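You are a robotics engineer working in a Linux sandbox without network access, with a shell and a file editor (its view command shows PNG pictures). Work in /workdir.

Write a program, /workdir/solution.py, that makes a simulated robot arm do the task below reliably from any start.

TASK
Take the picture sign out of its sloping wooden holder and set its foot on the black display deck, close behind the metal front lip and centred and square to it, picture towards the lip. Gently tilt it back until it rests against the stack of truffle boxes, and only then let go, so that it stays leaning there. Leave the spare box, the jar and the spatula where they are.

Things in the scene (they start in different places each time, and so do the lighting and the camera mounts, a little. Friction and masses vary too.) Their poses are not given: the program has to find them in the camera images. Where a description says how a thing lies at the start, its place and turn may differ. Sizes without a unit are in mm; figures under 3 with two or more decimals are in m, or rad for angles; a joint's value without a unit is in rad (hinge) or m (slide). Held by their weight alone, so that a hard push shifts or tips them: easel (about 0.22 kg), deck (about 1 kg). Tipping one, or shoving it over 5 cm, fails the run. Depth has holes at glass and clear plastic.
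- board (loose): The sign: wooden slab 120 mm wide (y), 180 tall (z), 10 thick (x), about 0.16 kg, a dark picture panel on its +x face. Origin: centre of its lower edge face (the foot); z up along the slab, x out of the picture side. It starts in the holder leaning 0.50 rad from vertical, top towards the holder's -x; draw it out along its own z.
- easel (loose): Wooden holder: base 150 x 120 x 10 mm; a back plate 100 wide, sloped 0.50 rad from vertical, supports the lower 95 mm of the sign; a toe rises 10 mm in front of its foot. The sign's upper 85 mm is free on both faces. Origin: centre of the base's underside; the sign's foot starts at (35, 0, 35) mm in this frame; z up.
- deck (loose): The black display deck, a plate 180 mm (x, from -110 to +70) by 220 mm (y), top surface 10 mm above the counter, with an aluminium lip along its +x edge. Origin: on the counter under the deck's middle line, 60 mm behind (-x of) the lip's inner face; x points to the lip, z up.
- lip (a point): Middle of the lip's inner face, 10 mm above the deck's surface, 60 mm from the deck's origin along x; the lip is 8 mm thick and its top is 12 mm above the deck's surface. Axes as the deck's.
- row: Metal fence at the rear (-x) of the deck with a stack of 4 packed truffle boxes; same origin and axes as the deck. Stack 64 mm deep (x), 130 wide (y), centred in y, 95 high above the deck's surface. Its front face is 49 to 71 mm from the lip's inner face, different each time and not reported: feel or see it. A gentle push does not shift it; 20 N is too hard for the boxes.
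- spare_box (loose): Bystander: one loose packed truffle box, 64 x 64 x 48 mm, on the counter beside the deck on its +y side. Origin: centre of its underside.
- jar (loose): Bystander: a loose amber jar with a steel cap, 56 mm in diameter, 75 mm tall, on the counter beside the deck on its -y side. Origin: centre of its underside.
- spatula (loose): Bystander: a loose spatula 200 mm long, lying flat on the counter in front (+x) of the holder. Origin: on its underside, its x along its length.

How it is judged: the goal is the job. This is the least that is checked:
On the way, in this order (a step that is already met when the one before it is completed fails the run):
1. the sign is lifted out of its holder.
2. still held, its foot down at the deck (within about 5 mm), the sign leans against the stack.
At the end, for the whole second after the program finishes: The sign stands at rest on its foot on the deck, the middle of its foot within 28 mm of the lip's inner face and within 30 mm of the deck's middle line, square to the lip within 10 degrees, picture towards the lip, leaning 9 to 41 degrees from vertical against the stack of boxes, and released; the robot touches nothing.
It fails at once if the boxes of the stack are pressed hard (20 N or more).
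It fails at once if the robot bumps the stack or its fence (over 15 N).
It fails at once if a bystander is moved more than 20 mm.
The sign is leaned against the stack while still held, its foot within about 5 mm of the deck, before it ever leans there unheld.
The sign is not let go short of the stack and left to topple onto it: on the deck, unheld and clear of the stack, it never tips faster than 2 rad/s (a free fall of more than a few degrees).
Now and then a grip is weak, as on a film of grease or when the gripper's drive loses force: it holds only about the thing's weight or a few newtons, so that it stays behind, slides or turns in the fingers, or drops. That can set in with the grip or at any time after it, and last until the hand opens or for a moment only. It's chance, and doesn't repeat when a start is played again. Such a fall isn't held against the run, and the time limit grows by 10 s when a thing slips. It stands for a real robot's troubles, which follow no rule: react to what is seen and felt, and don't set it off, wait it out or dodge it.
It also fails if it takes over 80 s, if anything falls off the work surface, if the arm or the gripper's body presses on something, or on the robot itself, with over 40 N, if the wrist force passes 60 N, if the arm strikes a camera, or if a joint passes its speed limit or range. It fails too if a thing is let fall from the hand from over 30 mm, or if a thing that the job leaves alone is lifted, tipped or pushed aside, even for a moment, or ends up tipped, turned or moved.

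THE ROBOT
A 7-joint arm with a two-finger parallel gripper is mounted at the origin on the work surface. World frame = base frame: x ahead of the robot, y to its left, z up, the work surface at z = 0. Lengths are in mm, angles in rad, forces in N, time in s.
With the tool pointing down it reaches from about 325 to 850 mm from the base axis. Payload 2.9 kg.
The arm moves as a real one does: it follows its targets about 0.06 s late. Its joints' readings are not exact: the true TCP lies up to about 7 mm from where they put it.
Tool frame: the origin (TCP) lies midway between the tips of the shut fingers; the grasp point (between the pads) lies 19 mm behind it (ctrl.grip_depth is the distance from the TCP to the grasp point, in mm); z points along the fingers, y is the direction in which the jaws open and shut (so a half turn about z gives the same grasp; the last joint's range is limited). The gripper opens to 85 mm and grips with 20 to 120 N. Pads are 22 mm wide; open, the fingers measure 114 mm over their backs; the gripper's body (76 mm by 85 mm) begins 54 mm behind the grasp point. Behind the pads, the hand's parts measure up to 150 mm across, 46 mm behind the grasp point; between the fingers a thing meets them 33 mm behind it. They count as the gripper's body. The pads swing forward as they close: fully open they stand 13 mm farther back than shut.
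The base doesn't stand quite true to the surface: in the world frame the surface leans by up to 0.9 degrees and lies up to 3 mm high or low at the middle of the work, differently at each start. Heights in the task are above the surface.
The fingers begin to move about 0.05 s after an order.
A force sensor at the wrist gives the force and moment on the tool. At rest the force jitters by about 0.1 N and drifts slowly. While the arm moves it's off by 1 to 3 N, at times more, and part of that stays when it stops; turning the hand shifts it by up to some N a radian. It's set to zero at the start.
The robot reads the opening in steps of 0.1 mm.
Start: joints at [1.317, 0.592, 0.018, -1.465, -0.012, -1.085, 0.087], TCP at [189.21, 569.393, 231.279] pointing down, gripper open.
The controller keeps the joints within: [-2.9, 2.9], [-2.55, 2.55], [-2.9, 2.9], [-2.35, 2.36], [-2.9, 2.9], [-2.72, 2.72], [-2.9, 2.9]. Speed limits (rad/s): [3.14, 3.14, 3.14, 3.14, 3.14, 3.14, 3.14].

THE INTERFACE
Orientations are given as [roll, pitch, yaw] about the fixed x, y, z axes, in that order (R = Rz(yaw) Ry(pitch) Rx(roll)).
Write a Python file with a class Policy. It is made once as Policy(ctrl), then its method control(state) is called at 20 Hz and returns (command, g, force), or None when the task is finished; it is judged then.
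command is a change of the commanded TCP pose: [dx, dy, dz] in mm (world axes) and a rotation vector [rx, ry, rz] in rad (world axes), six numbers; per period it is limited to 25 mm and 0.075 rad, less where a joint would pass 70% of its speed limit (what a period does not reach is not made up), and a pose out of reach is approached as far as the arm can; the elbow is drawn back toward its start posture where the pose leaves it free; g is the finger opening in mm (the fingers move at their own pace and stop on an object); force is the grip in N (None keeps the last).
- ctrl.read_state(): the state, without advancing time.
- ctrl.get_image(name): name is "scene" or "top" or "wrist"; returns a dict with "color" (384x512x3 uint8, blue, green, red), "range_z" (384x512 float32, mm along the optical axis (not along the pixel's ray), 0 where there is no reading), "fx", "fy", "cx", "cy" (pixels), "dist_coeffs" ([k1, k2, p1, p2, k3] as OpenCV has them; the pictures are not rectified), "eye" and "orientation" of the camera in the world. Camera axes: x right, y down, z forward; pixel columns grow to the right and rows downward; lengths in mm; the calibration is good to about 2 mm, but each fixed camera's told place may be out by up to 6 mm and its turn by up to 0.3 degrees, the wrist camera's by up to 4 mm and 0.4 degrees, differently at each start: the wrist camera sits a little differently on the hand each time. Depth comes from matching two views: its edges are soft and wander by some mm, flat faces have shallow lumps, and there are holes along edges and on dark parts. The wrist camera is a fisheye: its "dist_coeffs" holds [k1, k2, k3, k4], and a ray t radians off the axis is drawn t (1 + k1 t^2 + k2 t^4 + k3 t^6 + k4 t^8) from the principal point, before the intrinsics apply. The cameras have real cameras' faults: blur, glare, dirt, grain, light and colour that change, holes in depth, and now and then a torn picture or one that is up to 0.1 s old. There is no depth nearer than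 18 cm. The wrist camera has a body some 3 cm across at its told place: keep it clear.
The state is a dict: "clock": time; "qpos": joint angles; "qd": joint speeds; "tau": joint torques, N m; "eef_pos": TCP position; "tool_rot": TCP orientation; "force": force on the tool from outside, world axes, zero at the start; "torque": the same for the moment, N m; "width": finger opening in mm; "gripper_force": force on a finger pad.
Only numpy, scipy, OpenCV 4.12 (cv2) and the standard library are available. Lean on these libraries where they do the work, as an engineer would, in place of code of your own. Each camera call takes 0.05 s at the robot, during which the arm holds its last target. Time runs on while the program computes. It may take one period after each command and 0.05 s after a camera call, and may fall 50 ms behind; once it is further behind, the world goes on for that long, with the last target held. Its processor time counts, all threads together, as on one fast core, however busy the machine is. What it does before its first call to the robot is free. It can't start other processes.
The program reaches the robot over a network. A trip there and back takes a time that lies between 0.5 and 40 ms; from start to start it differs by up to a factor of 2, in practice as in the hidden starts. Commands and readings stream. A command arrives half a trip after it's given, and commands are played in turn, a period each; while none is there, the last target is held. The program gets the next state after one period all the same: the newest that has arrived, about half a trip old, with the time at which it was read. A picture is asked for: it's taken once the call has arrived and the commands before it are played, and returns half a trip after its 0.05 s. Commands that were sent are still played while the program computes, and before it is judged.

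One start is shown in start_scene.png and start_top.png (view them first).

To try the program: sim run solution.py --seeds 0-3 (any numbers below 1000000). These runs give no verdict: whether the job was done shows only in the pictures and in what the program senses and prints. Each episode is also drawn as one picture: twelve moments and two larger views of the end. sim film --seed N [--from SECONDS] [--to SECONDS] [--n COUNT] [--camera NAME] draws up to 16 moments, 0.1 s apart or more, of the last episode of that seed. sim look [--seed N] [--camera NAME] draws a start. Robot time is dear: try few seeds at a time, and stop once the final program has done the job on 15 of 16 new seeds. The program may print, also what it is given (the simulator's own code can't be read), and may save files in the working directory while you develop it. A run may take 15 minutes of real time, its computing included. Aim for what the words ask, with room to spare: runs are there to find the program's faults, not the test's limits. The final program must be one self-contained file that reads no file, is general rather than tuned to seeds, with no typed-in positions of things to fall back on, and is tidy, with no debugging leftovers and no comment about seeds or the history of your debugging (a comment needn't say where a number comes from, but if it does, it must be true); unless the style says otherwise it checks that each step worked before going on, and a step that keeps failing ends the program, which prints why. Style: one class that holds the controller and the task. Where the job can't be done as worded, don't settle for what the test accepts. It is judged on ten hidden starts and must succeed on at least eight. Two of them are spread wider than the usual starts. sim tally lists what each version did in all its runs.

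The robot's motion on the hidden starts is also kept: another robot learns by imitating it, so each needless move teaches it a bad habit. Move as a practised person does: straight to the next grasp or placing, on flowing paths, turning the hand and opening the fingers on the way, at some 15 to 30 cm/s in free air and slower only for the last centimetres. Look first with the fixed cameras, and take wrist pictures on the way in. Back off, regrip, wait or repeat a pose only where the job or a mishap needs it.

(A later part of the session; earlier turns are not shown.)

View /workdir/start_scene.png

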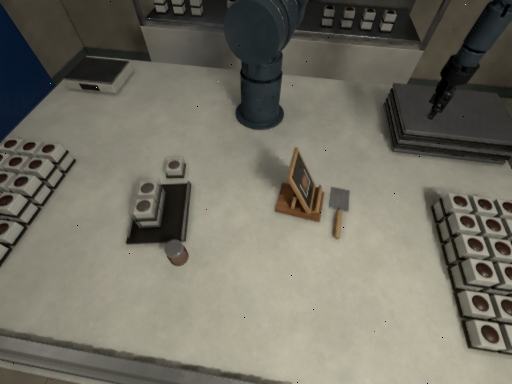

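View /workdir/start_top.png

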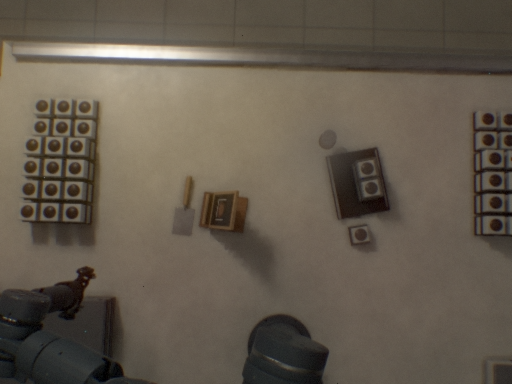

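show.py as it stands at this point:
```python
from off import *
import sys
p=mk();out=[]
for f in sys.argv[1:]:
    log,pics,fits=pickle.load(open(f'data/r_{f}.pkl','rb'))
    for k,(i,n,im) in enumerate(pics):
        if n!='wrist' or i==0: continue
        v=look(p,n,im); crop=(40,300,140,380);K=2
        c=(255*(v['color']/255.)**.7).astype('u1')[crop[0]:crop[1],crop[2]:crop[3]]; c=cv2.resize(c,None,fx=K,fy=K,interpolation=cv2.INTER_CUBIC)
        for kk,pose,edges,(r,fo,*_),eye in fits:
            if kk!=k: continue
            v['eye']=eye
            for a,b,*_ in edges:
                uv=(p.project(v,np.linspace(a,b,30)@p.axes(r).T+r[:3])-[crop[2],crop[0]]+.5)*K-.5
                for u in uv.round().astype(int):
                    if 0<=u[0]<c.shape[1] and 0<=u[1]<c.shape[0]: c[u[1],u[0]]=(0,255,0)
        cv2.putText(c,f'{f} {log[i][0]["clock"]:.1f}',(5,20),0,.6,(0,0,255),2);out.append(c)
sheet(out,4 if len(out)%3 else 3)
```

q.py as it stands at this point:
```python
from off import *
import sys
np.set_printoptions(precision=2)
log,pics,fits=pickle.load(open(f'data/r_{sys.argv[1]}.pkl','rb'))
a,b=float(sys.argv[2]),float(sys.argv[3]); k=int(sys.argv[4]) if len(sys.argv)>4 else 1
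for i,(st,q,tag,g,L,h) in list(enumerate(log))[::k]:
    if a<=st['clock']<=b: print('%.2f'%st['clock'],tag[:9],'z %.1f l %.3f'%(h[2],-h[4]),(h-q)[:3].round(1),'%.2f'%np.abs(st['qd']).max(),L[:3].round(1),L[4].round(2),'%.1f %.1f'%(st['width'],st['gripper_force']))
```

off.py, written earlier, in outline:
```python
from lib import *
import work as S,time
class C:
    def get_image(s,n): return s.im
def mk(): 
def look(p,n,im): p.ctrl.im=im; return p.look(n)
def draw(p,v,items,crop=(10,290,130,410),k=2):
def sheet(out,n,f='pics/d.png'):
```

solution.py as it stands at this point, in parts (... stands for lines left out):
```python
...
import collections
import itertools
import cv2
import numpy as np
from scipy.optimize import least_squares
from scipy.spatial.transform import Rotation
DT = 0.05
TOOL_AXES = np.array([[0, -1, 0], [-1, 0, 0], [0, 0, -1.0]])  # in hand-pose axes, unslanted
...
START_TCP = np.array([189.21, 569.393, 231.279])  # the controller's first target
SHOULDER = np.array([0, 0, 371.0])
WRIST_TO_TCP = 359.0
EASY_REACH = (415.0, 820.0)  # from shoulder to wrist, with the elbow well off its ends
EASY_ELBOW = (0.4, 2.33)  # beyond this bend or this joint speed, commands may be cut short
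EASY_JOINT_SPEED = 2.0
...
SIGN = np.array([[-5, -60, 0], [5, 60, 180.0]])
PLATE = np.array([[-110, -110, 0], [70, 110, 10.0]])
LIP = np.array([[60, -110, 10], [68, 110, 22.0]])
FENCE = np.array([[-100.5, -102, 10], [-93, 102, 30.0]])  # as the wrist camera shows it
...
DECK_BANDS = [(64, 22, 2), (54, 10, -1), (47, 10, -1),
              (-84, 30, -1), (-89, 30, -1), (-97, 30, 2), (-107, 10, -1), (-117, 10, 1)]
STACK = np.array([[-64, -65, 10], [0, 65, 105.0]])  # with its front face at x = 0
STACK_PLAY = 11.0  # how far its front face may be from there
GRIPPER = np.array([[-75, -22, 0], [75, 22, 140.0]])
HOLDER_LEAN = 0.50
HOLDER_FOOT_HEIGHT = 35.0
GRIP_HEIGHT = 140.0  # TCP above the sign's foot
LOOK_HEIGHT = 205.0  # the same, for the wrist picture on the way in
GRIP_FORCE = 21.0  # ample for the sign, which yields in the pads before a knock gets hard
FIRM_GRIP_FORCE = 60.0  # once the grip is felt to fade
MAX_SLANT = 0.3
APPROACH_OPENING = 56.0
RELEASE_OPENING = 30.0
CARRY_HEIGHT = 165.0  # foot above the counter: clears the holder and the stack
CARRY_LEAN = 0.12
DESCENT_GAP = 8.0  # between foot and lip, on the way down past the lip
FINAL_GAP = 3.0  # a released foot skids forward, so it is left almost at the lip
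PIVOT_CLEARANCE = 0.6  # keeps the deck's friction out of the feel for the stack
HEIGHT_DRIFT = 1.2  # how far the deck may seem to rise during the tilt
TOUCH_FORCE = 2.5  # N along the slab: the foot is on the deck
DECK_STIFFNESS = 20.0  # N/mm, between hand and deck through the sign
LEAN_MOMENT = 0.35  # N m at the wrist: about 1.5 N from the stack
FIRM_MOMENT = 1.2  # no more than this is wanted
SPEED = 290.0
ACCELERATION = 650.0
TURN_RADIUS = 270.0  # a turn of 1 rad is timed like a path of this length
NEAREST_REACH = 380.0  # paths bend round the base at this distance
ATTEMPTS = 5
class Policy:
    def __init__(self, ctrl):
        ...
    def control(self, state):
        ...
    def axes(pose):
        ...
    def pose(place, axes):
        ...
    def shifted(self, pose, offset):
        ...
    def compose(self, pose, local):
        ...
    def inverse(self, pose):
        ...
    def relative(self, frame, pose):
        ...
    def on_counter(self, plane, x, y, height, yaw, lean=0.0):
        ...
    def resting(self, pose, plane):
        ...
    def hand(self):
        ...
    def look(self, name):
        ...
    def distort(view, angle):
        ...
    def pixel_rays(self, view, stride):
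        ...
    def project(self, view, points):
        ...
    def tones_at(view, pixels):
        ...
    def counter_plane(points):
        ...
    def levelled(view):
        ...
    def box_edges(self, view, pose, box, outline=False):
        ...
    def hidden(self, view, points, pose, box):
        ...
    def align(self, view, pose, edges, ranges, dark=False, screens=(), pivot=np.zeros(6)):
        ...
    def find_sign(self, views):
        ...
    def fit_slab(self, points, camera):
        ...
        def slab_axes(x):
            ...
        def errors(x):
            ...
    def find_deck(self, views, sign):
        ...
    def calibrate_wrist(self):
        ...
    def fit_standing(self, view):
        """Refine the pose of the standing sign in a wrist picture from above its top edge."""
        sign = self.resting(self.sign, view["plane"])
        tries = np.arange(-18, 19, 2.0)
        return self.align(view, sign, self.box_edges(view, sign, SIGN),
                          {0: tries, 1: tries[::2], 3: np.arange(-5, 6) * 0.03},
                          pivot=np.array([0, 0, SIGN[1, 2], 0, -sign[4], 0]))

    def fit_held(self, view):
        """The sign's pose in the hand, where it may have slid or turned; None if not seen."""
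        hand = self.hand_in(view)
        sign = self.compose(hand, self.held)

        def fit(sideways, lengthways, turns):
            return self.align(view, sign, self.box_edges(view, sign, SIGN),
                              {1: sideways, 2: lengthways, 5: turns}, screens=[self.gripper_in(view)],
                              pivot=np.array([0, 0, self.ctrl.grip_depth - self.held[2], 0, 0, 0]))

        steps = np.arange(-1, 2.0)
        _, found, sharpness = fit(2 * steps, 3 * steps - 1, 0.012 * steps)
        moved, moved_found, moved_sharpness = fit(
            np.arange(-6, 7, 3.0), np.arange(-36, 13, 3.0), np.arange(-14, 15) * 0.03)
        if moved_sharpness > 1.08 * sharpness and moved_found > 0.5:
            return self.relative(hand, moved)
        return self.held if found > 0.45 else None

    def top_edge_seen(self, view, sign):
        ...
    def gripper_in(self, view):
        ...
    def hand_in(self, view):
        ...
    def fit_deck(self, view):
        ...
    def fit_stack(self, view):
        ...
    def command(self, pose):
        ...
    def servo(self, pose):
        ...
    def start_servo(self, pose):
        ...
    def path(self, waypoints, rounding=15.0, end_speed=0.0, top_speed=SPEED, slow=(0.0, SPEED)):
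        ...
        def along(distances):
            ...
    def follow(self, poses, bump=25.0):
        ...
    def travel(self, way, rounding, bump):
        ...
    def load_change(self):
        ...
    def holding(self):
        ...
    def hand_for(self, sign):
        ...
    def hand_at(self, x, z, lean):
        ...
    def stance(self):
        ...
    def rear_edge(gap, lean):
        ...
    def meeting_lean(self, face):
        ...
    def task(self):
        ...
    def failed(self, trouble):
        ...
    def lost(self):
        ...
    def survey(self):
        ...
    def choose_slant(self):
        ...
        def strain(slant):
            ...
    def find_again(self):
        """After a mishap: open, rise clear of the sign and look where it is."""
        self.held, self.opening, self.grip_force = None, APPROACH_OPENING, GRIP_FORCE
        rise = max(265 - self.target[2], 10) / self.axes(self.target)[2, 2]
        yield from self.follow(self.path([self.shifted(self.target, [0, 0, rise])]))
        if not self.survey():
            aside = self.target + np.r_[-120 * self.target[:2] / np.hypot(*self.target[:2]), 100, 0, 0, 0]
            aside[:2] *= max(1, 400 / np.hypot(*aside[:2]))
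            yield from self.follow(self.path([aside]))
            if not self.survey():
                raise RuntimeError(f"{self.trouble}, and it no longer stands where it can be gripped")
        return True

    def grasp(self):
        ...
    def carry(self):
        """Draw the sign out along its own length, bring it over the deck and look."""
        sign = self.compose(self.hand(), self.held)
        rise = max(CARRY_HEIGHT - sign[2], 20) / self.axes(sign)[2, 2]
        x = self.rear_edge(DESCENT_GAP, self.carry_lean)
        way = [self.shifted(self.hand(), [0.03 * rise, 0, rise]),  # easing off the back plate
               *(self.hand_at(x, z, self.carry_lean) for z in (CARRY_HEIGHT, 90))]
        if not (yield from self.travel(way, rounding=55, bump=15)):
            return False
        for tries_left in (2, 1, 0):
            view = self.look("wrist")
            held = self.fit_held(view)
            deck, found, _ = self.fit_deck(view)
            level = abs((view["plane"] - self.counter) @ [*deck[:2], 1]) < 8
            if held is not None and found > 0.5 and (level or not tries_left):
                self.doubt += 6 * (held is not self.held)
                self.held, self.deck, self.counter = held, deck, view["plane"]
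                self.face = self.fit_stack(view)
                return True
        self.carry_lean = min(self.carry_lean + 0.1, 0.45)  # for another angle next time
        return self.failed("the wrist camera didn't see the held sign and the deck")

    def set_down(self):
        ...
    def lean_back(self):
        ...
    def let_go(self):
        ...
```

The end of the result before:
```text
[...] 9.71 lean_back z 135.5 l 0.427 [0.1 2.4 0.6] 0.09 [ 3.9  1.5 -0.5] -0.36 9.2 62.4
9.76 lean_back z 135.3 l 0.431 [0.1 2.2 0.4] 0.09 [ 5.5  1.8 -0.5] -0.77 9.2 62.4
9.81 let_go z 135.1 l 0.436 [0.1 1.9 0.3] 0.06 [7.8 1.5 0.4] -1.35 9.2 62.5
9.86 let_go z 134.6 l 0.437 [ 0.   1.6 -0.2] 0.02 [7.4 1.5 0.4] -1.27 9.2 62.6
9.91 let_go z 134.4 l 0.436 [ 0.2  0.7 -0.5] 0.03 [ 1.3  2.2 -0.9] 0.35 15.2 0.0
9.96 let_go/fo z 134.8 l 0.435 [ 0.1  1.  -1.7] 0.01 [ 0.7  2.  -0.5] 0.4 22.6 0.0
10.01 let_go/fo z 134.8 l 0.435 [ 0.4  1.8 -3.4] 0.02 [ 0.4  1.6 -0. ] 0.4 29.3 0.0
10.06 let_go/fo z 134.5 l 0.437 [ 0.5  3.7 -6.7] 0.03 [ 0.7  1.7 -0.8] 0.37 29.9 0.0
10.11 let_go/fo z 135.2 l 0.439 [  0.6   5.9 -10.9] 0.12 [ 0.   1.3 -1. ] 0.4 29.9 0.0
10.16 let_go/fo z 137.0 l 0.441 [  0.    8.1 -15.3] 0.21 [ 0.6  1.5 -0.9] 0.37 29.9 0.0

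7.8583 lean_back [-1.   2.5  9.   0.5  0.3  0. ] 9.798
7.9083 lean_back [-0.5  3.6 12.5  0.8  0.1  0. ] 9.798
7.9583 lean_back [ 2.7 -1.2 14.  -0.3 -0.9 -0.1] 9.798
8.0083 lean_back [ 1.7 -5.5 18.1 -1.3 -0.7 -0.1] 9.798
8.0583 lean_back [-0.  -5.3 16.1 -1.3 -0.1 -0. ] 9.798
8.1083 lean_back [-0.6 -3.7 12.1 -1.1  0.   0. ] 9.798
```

```bash
cd /workdir && python3 - <<'E'
s=open('work.py').read()
def rep(a,b,n=1):
    global s
    assert s.count(a)==n,a
    s=s.replace(a,b)
rep('''    def fit_held(self, view):
        """The sign's pose in the hand, where it may have slid or turned; None if not seen."""
''','''    def fit_held(self, view):
        """Update the sign's pose in the hand, where it may have slid or turned. False if not seen."""
''')
rep("        _, found, sharpness = fit(2 * steps","        near, found, sharpness = fit(2 * steps")
rep('''            return self.relative(hand, moved)
        return self.held if found > 0.45 else None
''','''            self.held, self.doubt = self.relative(hand, moved), 8.0
            return True
        # A small slide is within the fit's own error: just feel for the deck from higher up.
        self.doubt = max(self.doubt, 0.5 - self.relative(sign, near)[2])
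        return found > 0.45
''')
rep('''            held = self.fit_held(view)
''','''            sign_seen = self.fit_held(view)
''')
rep('''            if held is not None and found > 0.5 and (level or not tries_left):
                self.doubt += 6 * (held is not self.held)
                self.held, self.deck, self.counter = held, deck, view["plane"]
''','''            if sign_seen and found > 0.5 and (level or not tries_left):
                self.deck, self.counter = deck, view["plane"]
''')
open('work.py','w').write(s)
E
python3 show.py 126140940 124254313; ls -t pics/film*305*
```

View /workdir/pics/d.png

```text
pics/film_141_305.png
```

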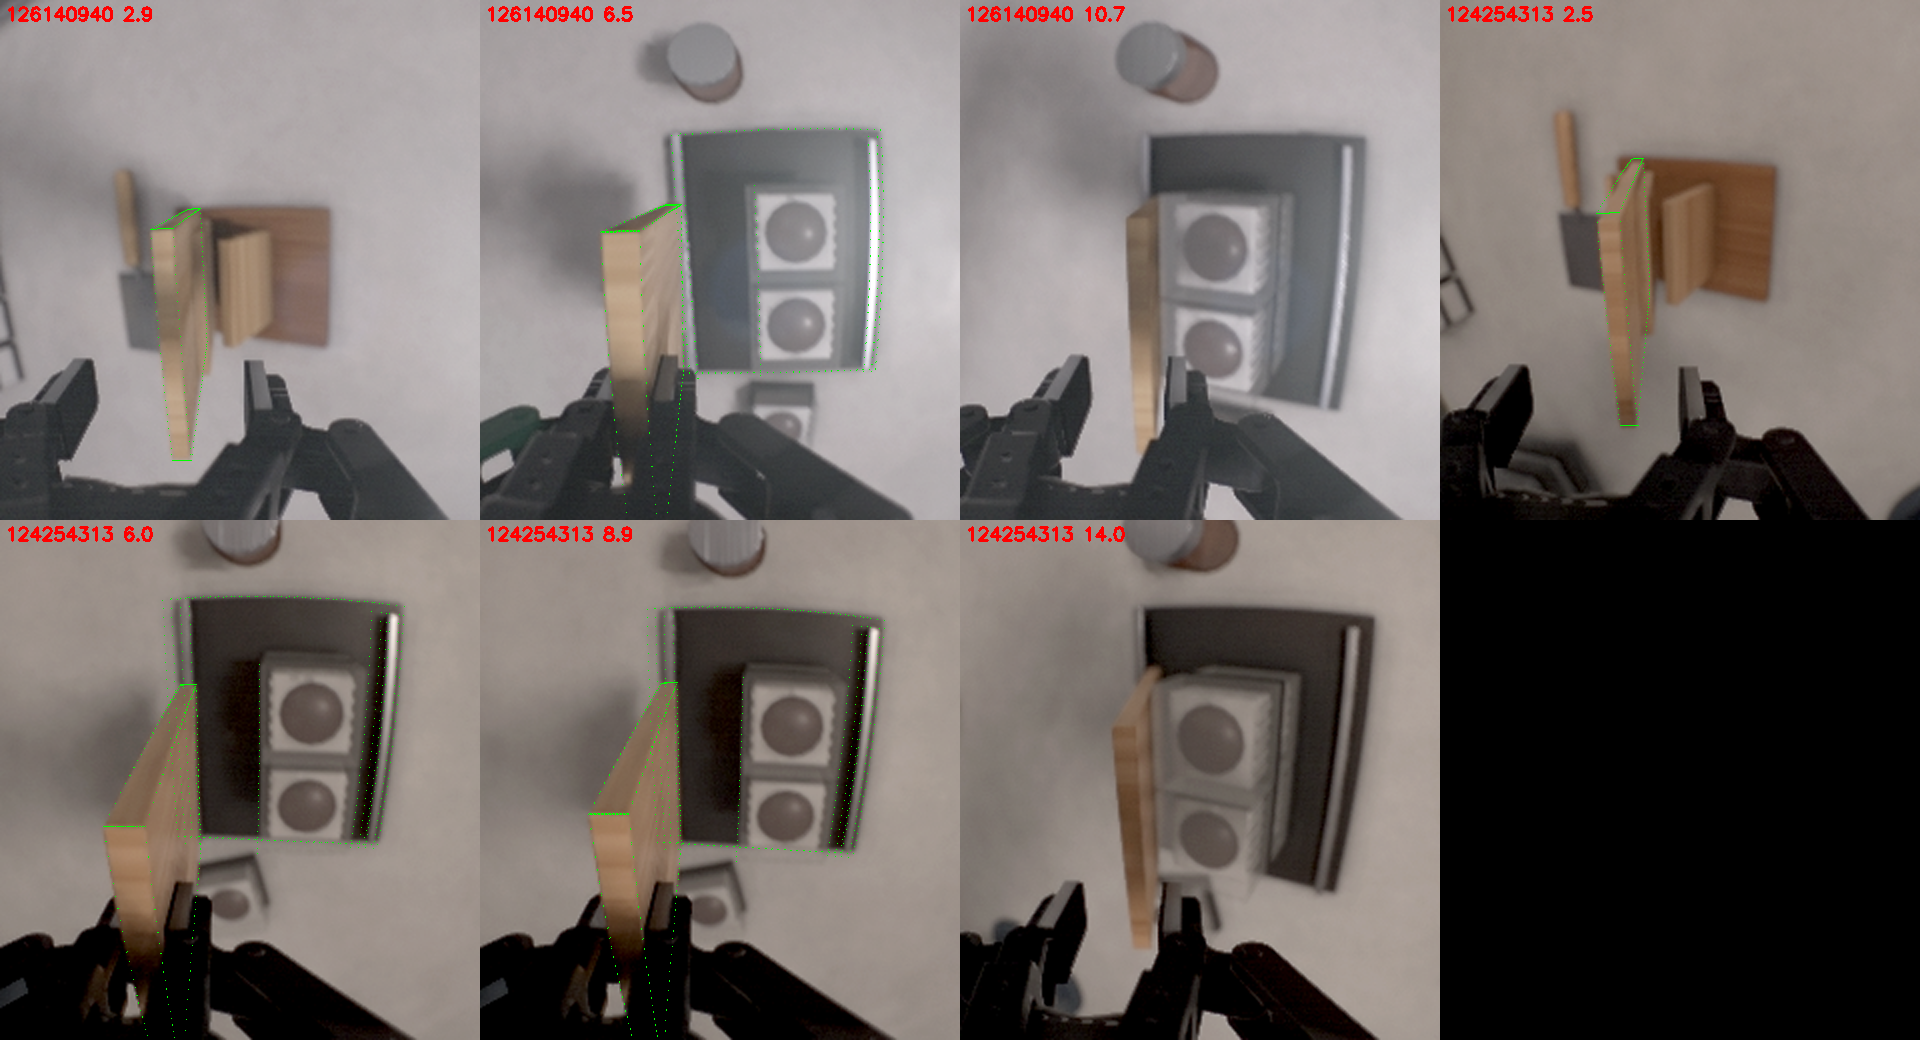

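```bash
cd /workdir && python3 q.py 126140940 3.85 4.3; grep -v '#D$' work.py > solution.py; md5sum solution.py; awk '{ if (length>105) print FNR": "length }' solution.py; sed -n 1,110p solution.py
```

```text
3.86 grasp z 154.7 l 0.509 [-2.   2.2 -3.8] 0.07 [ 0.6 -0.1 -1.2] 0.45 15.3 0.0
3.91 grasp z 154.5 l 0.509 [-1.8  0.9 -4.5] 0.06 [1.4 0.2 1.3] -0.14 11.3 5.4
3.96 carry/tra z 155.0 l 0.512 [-1.6  2.6 -5.8] 0.06 [6.3 2.  5.5] -1.23 10.1 20.2
4.01 carry/tra z 155.4 l 0.512 [-1.5  4.1 -7.4] 0.08 [ 3.9  1.3 -0.2] -0.2 9.8 20.6
4.06 carry/tra z 156.0 l 0.511 [ -1.7   5.3 -10.9] 0.07 [ 3.4  2.2 -1.8] -0.01 9.8 21.0
4.11 carry/tra z 157.8 l 0.509 [ -0.5   5.7 -14.5] 0.11 [ 0.5  2.8 -1.9] 0.45 9.8 20.9
4.16 carry/tra z 161.3 l 0.507 [  1.8   6.2 -17.7] 0.15 [-0.  -0.1 -1.9] 0.42 9.9 7.5
4.21 carry/tra z 166.5 l 0.507 [  1.1   7.3 -20.6] 0.31 [ 0.9 -0.2 -3. ] 0.47 9.2 62.3
4.26 carry/tra z 173.2 l 0.507 [ -1.8   8.8 -23.4] 0.40 [ 0.7  1.9 -1.7] 0.64 9.2 62.3
a66d634bbf9cbaf75d4d8fe5e274530e  solution.py
660: 106
"""Take the sign out of its holder and lean it against the stack on the display deck.

Lengths are in mm, angles in rad. A pose is [x, y, z, yaw, pitch, roll]; its axes are
those of the sign (x out of the picture, z up the slab). A hand pose is the TCP's place
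together with the axes of a sign held by its top edge as planned.
"""
import collections
import itertools

import cv2
import numpy as np
from scipy.optimize import least_squares
from scipy.spatial.transform import Rotation

DT = 0.05
TOOL_AXES = np.array([[0, -1, 0], [-1, 0, 0], [0, 0, -1.0]])  # in hand-pose axes, unslanted

# The arm.
START_TCP = np.array([189.21, 569.393, 231.279])  # the controller's first target
SHOULDER = np.array([0, 0, 371.0])
WRIST_TO_TCP = 359.0
EASY_REACH = (415.0, 820.0)  # from shoulder to wrist, with the elbow well off its ends
EASY_ELBOW = (0.4, 2.33)  # beyond this bend or this joint speed, commands may be cut short
EASY_JOINT_SPEED = 2.0

# The things, as opposite corners of boxes in their own frames.
SIGN = np.array([[-5, -60, 0], [5, 60, 180.0]])
PLATE = np.array([[-110, -110, 0], [70, 110, 10.0]])
LIP = np.array([[60, -110, 10], [68, 110, 22.0]])
FENCE = np.array([[-100.5, -102, 10], [-93, 102, 30.0]])  # as the wrist camera shows it
# Bands along the deck, as (x, z, lightness): light metal and counter, dark plate.
DECK_BANDS = [(64, 22, 2), (54, 10, -1), (47, 10, -1),
              (-84, 30, -1), (-89, 30, -1), (-97, 30, 2), (-107, 10, -1), (-117, 10, 1)]
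STACK = np.array([[-64, -65, 10], [0, 65, 105.0]])  # with its front face at x = 0
STACK_PLAY = 11.0  # how far its front face may be from there
GRIPPER = np.array([[-75, -22, 0], [75, 22, 140.0]])
HOLDER_LEAN = 0.50
HOLDER_FOOT_HEIGHT = 35.0

GRIP_HEIGHT = 140.0  # TCP above the sign's foot
LOOK_HEIGHT = 205.0  # the same, for the wrist picture on the way in
GRIP_FORCE = 21.0  # ample for the sign, which yields in the pads before a knock gets hard
FIRM_GRIP_FORCE = 60.0  # once the grip is felt to fade
MAX_SLANT = 0.3
APPROACH_OPENING = 56.0
RELEASE_OPENING = 30.0

CARRY_HEIGHT = 165.0  # foot above the counter: clears the holder and the stack
CARRY_LEAN = 0.12
DESCENT_GAP = 8.0  # between foot and lip, on the way down past the lip
FINAL_GAP = 3.0  # a released foot skids forward, so it is left almost at the lip
PIVOT_CLEARANCE = 0.6  # keeps the deck's friction out of the feel for the stack
HEIGHT_DRIFT = 1.2  # how far the deck may seem to rise during the tilt
TOUCH_FORCE = 2.5  # N along the slab: the foot is on the deck
DECK_STIFFNESS = 20.0  # N/mm, between hand and deck through the sign
LEAN_MOMENT = 0.35  # N m at the wrist: about 1.5 N from the stack
FIRM_MOMENT = 1.2  # no more than this is wanted

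SPEED = 290.0
ACCELERATION = 650.0
TURN_RADIUS = 270.0  # a turn of 1 rad is timed like a path of this length
NEAREST_REACH = 380.0  # paths bend round the base at this distance
ATTEMPTS = 5


class Policy:
    def __init__(self, ctrl):
        cv2.setNumThreads(1)
        self.ctrl = ctrl
        self.state = None
        self.loads = collections.deque(maxlen=10)  # recent force and moment, hand-pose axes
        self.target = None  # the commanded hand pose
        self.speed = 0.0
        self.strained = False  # whether the arm may have fallen short of that pose
        self.slant = np.zeros(6)  # the gripper's turn from the hand pose, in the slab's plane
        self.carry_lean = CARRY_LEAN
        self.wanted = collections.deque(maxlen=3)  # the latest poses asked of servo()
        self.trim = np.zeros(6)  # what servo() adds to them
        self.opening = APPROACH_OPENING
        self.grip_force = GRIP_FORCE
        self.rays = {}  # each camera's pixel directions
        self.mount_shift = np.zeros(3)  # wrist camera: true less told place, camera axes
        self.gripper_from_camera = None  # the gripper's pose in the wrist camera's told frame
        self.counter = None  # the counter's plane, as last seen
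        self.sign = None  # the sign's pose while it stands free
        self.held = None  # the sign's pose in the hand while it is gripped
        self.doubt = 0.0  # how much lower than that its foot may hang
        self.deck = None
        self.face = None  # (nearest, farthest) x of the stack's front face on the deck
        self.free_load = None  # force and moment with the held sign touching nothing
        self.trouble = None  # what last went wrong
        self.script = self.task()

    def control(self, state):
        self.state = state
        load = np.array([state["force"], state["torque"]]) @ self.axes(self.hand())
        self.loads.append(load.ravel())
        elbow, fastest = abs(state["qpos"][3]), np.abs(state["qd"]).max()
        if not EASY_ELBOW[0] < elbow < EASY_ELBOW[1] or fastest > EASY_JOINT_SPEED:
            self.strained = True
        if self.held is not None and self.holding() and state["gripper_force"] < GRIP_FORCE / 2:
            self.grip_force = FIRM_GRIP_FORCE
        try:
            return next(self.script, None)
        except RuntimeError as failure:
            print(f"Stopped: {failure}")
            return None

    # ------------------------------------------------------------------ geometry
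```

```bash
cd /workdir && python3 - <<'E'
s=open('work.py').read()
def rep(a,b,n=1):
    global s
    assert s.count(a)==n,a
    s=s.replace(a,b)
rep('''        self.speed = 0.0
        self.strained = False  # whether the arm may have fallen short of that pose
''','''        self.strained = False  # whether the arm may have fallen short of it
        self.speed = 0.0
''')
rep('''            aside = self.target + np.r_[-120 * self.target[:2] / np.hypot(*self.target[:2]), 100, 0, 0, 0]
''','''            outward = self.target[:2] / np.hypot(*self.target[:2])
            aside = self.target + np.r_[-120 * outward, 100, 0, 0, 0]
''')
rep('''MAX_SLANT = 0.3
''','''MAX_SLANT = 0.3  # of the gripper along the slab: the palm still clears the sign's top edge
''')
open('work.py','w').write(s)
E
grep -v '#D$' work.py > solution.py; md5sum solution.py; sim run solution.py --seeds 400-407 | grep -v printed
```

```text
4cd1e3f628af30e99325d97a86436b33  solution.py
seed 400: ran (13.06 s)
  peaks (forces smoothed over 0.04 s; joint_speed as a share of its limit): {'wrist_N': 10.47, 'joint_speed': 0.22}
    Done: the sign leans against the stack.
seed 401: ran (15.16 s)
  peaks (forces smoothed over 0.04 s; joint_speed as a share of its limit): {'wrist_N': 7.28, 'joint_speed': 0.25}
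    Done: the sign leans against the stack.
seed 402: ran (13.06 s)
  peaks (forces smoothed over 0.04 s; joint_speed as a share of its limit): {'wrist_N': 11.64, 'joint_speed': 0.24}
    Done: the sign leans against the stack.
seed 403: ran (12.81 s)
  peaks (forces smoothed over 0.04 s; joint_speed as a share of its limit): {'wrist_N': 10.89, 'joint_speed': 0.22}
    Done: the sign leans against the stack.
seed 404: ran (16.32 s)
  peaks (forces smoothed over 0.04 s; joint_speed as a share of its limit): {'wrist_N': 6.52, 'joint_speed': 0.33}
    Done: the sign leans against the stack.
seed 405: ran (13.06 s)
  peaks (forces smoothed over 0.04 s; joint_speed as a share of its limit): {'wrist_N': 6.96, 'joint_speed': 0.22}
    Done: the sign leans against the stack.
seed 406: ran (14.96 s)
  peaks (forces smoothed over 0.04 s; joint_speed as a share of its limit): {'wrist_N': 7.35, 'joint_speed': 0.43}
    Done: the sign leans against the stack.
seed 407: ran (16.06 s)
  peaks (forces smoothed over 0.04 s; joint_speed as a share of its limit): {'wrist_N': 5.63, 'joint_speed': 0.35}
    Done: the sign leans against the stack.
seed 400 drawn, picture: /workdir/pics/film_149_400.png
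seed 401 drawn, picture: /workdir/pics/film_149_401.png
seed 402 drawn, picture: /workdir/pics/film_149_402.png
seed 403 drawn, picture: /workdir/pics/film_149_403.png
seed 404 drawn, picture: /workdir/pics/film_149_404.png
seed 405 drawn, picture: /workdir/pics/film_149_405.png
seed 406 drawn, picture: /workdir/pics/film_149_406.png
seed 407 drawn, picture: /workdir/pics/film_149_407.png
8 run
```

```bash
cd /workdir && sim run solution.py --seeds 408-415 | grep -vE "printed|drawn"; python3 - <<'E'
import cv2,glob,numpy as np
out=[]
for s in range(400,416):
    im=cv2.imread(sorted(glob.glob(f'pics/film_*_{s}.png'))[-1])
    a=cv2.resize(im[450:675,900:1200][50:190,30:270],(420,245),interpolation=cv2.INTER_CUBIC)
    w=cv2.resize(im[675:,:600][130:330,210:410],(245,245),interpolation=cv2.INTER_CUBIC)
    c=(255*(np.hstack([a,w])/255)**.75).astype('u1');cv2.putText(c,str(s),(5,20),0,.7,(0,0,255),2);out.append(c)
out+=[out[0]*0]*2
cv2.imwrite('pics/d.png',np.vstack([np.hstack(out[i:i+3]) for i in range(0,18,3)]))
E
```

View /workdir/pics/d.png

```text
seed 408: ran (15.61 s)
  peaks (forces smoothed over 0.04 s; joint_speed as a share of its limit): {'wrist_N': 13.23, 'joint_speed': 0.37}
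    Done: the sign leans against the stack.
seed 409: ran (15.41 s)
  peaks (forces smoothed over 0.04 s; joint_speed as a share of its limit): {'wrist_N': 3.91, 'joint_speed': 0.32}
    Done: the sign leans against the stack.
seed 410: ran (15.26 s)
  peaks (forces smoothed over 0.04 s; joint_speed as a share of its limit): {'wrist_N': 5.52, 'joint_speed': 0.25}
    Done: the sign leans against the stack.
seed 411: ran (12.91 s)
  peaks (forces smoothed over 0.04 s; joint_speed as a share of its limit): {'wrist_N': 14.48, 'joint_speed': 0.27}
    Done: the sign leans against the stack.
seed 412: ran (15.61 s)
  peaks (forces smoothed over 0.04 s; joint_speed as a share of its limit): {'wrist_N': 4.19, 'joint_speed': 0.26}
    Done: the sign leans against the stack.
seed 413: ran (14.91 s)
  peaks (forces smoothed over 0.04 s; joint_speed as a share of its limit): {'wrist_N': 6.4, 'joint_speed': 0.26}
    Done: the sign leans against the stack.
seed 414: ran (15.51 s)
  peaks (forces smoothed over 0.04 s; joint_speed as a share of its limit): {'wrist_N': 6.59, 'joint_speed': 0.32}
    Done: the sign leans against the stack.
seed 415: ran (14.96 s)
  peaks (forces smoothed over 0.04 s; joint_speed as a share of its limit): {'wrist_N': 8.78, 'joint_speed': 0.31}
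    Done: the sign leans against the stack.
8 run
```

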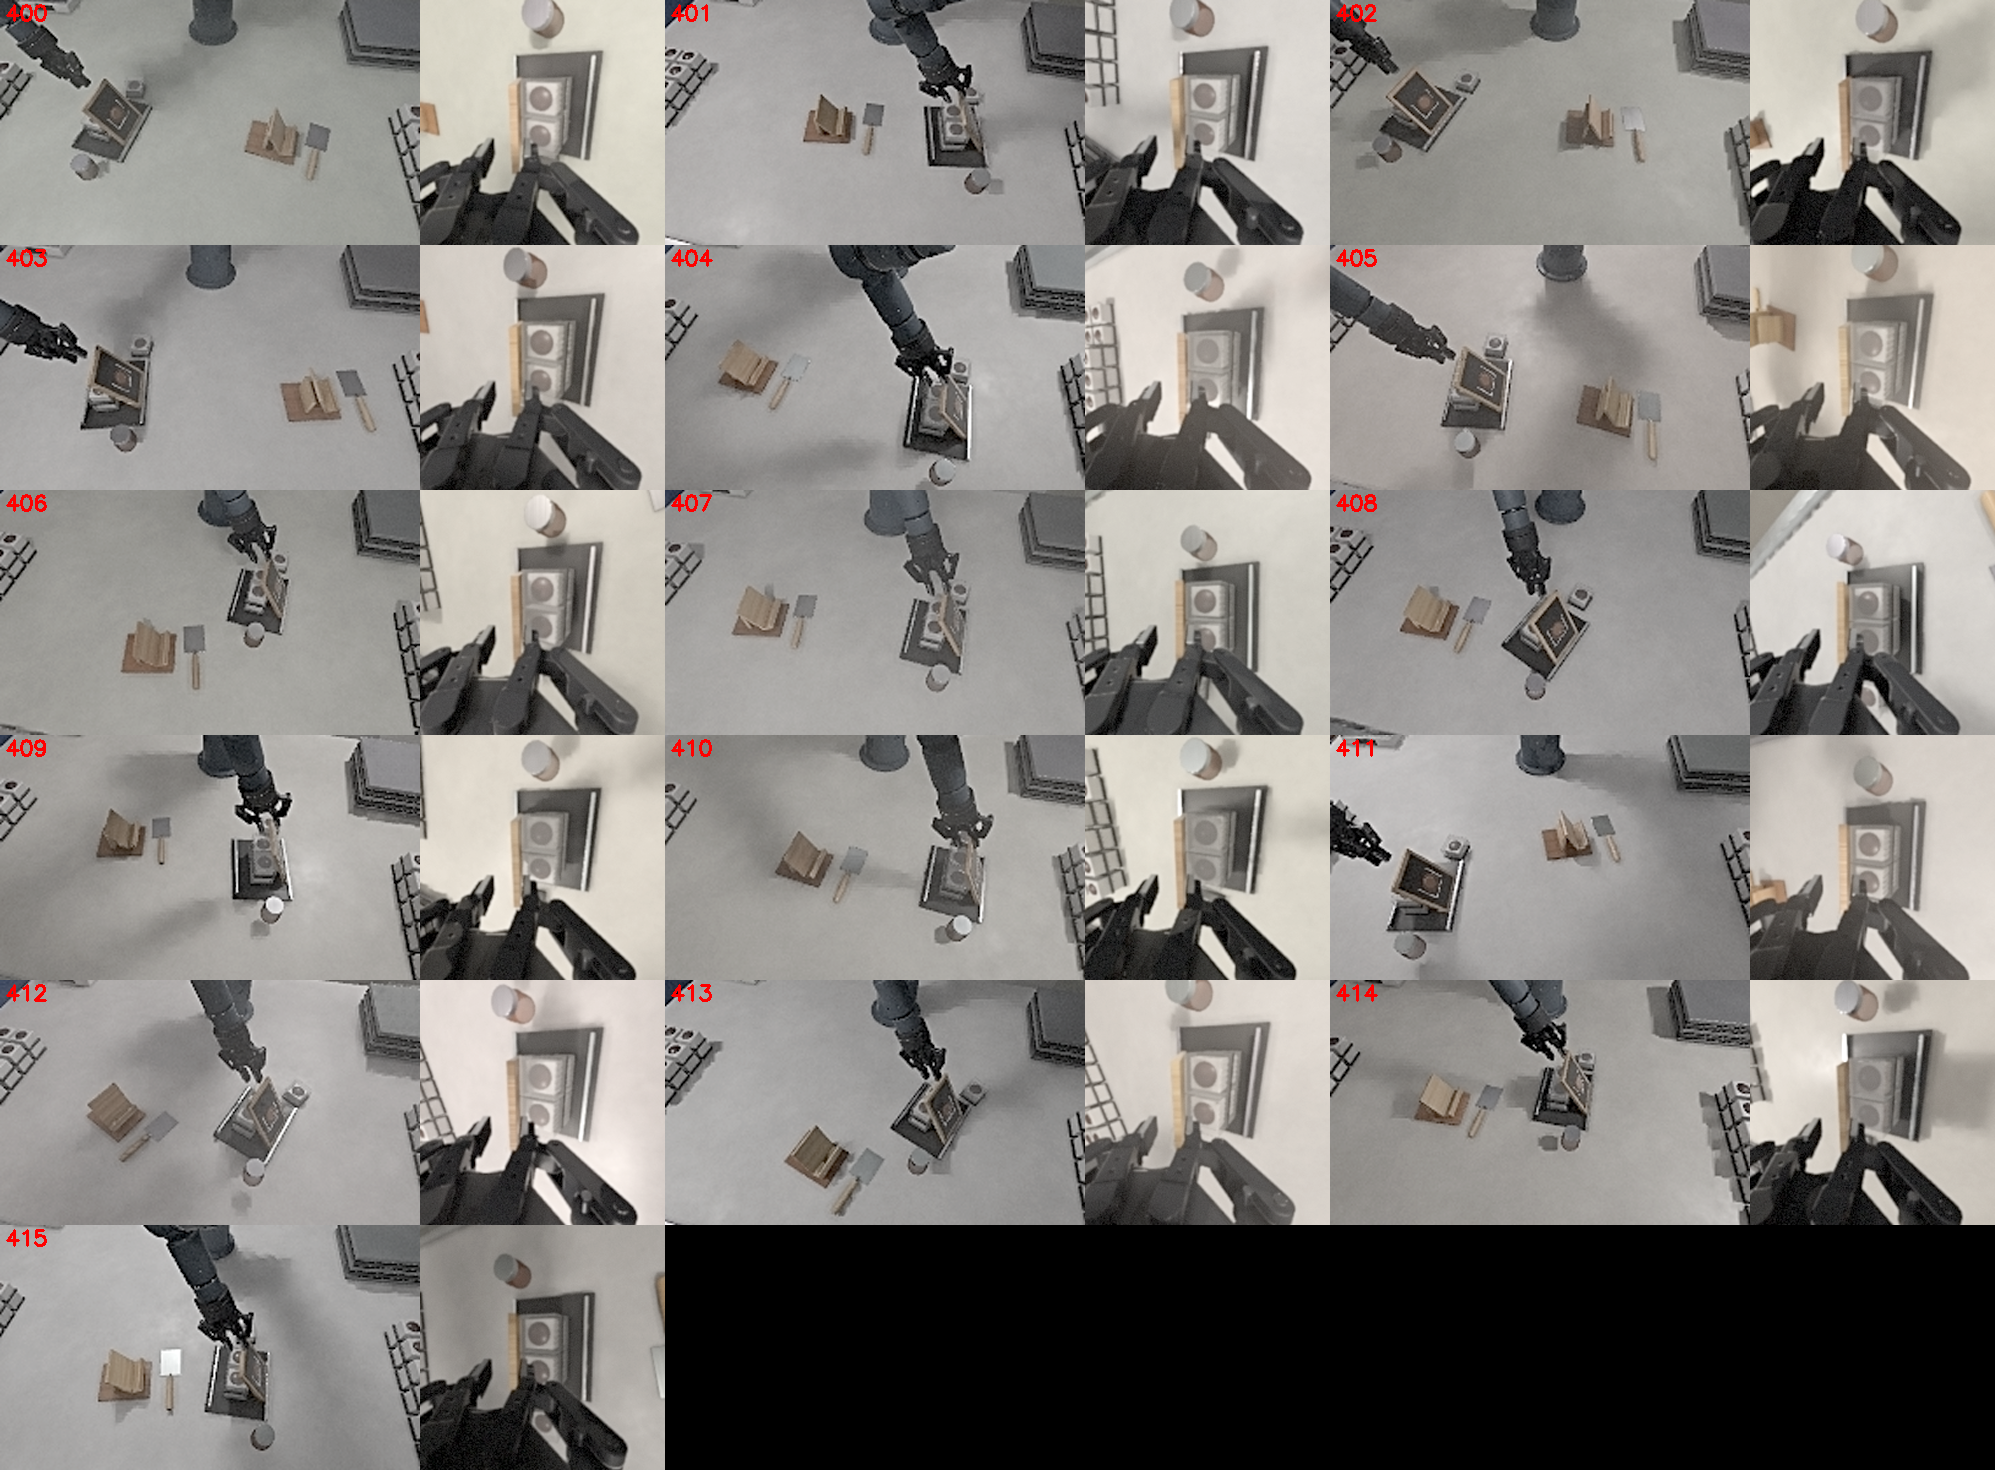

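```bash
cd /workdir && sim tally | tail -25; md5sum solution.py; grep -n "#D\|seed\|pickle\|open(" solution.py; python3 - <<'E'
from off import *
import io,contextlib
for f in sorted(glob.glob('data/r_1[45]*.pkl')):
    log,pics,fits=pickle.load(open(f,'rb'))
    fx=[(i,n,im) for i,n,im in pics if n!='wrist']
    if len(fx)<4 or fx[-1][0]==0: continue
    p=mk();o=[]
    for k in range(0,len(fx),2):
        with contextlib.redirect_stdout(io.StringIO()):
            vs=[look(p,n,im) for _,n,im in fx[k:k+2]]
            if k==0:p.counter=np.mean([v['plane'] for v in vs],0)
            s=p.find_sign(vs)
            if k==0:p.deck=p.find_deck(vs,s)
        o.append(None if s is None else s[[0,1,2,3,4]].round(2).tolist())
    print(f[7:15],o,log[-1][2])
E
```

```text
versions 1-13: 36 runs
version 14, dev.py: 1 runs, on seeds 14; peak wrist force 8 N, highest fall 2 mm, largest shift of a thing to be left alone 0 mm
version 15, dev.py: 8 runs, on seeds 20-27; peak wrist force 18 N, highest fall 0 mm, largest shift of a thing to be left alone 0 mm
version 16, solution.py: 8 runs, on seeds 100-107; peak wrist force 61 N, highest fall 0 mm, largest shift of a thing to be left alone 0 mm
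version 17, dev.py: 4 runs, on seeds 100-101,103,107; peak wrist force 61 N, highest fall 3 mm, largest shift of a thing to be left alone 0 mm
version 18, cap2.py: 40 runs, on seeds 200-239; peak wrist force 1 N, highest fall 0 mm, largest shift of a thing to be left alone 0 mm
version 19, dev.py: 4 runs, on seeds 100-101,103,107; peak wrist force 10 N, highest fall 1 mm, largest shift of a thing to be left alone 0 mm
version 20, dev.py: 2 runs, on seeds 100,107; peak wrist force 5 N, highest fall 0 mm, largest shift of a thing to be left alone 0 mm
version 21, sur.py: 22 runs, on seeds 218-239; peak wrist force 1 N, highest fall 0 mm, largest shift of a thing to be left alone 0 mm
version 22, dev.py: 6 runs, on seeds 100,200,205,222,230,239; peak wrist force 13 N, highest fall 0 mm, largest shift of a thing to be left alone 0 mm
version 23, dev.py: 2 runs, on seeds 101,106; peak wrist force 25 N, highest fall 0 mm, largest shift of a thing to be left alone 0 mm
version 24, dev.py: 8 runs, on seeds 101,103,300-305; peak wrist force 21 N, highest fall 0 mm, largest shift of a thing to be left alone 0 mm
version 25, solution.py as it stands: 16 runs, on seeds 400-415; peak wrist force 14 N, highest fall 0 mm, largest shift of a thing to be left alone 0 mm
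4cd1e3f628af30e99325d97a86436b33  solution.py
15062620 [[490.14, -195.62, 29.14, 1.73, -0.51], [491.53, -197.68, 29.11, 1.72, -0.51]] 
15082387 [[555.89, 388.46, 30.4, 1.23, -0.5], [563.25, 382.35, 30.53, 1.23, -0.5]] 
15106343 [[523.33, -199.75, 25.96, 1.39, -0.51], [502.42, 225.07, 9.67, 1.2, -0.11]] 
15236778 [[501.14, 334.43, 36.51, 1.65, -0.5], [444.15, -46.93, 15.17, 1.77, -0.5]]
```

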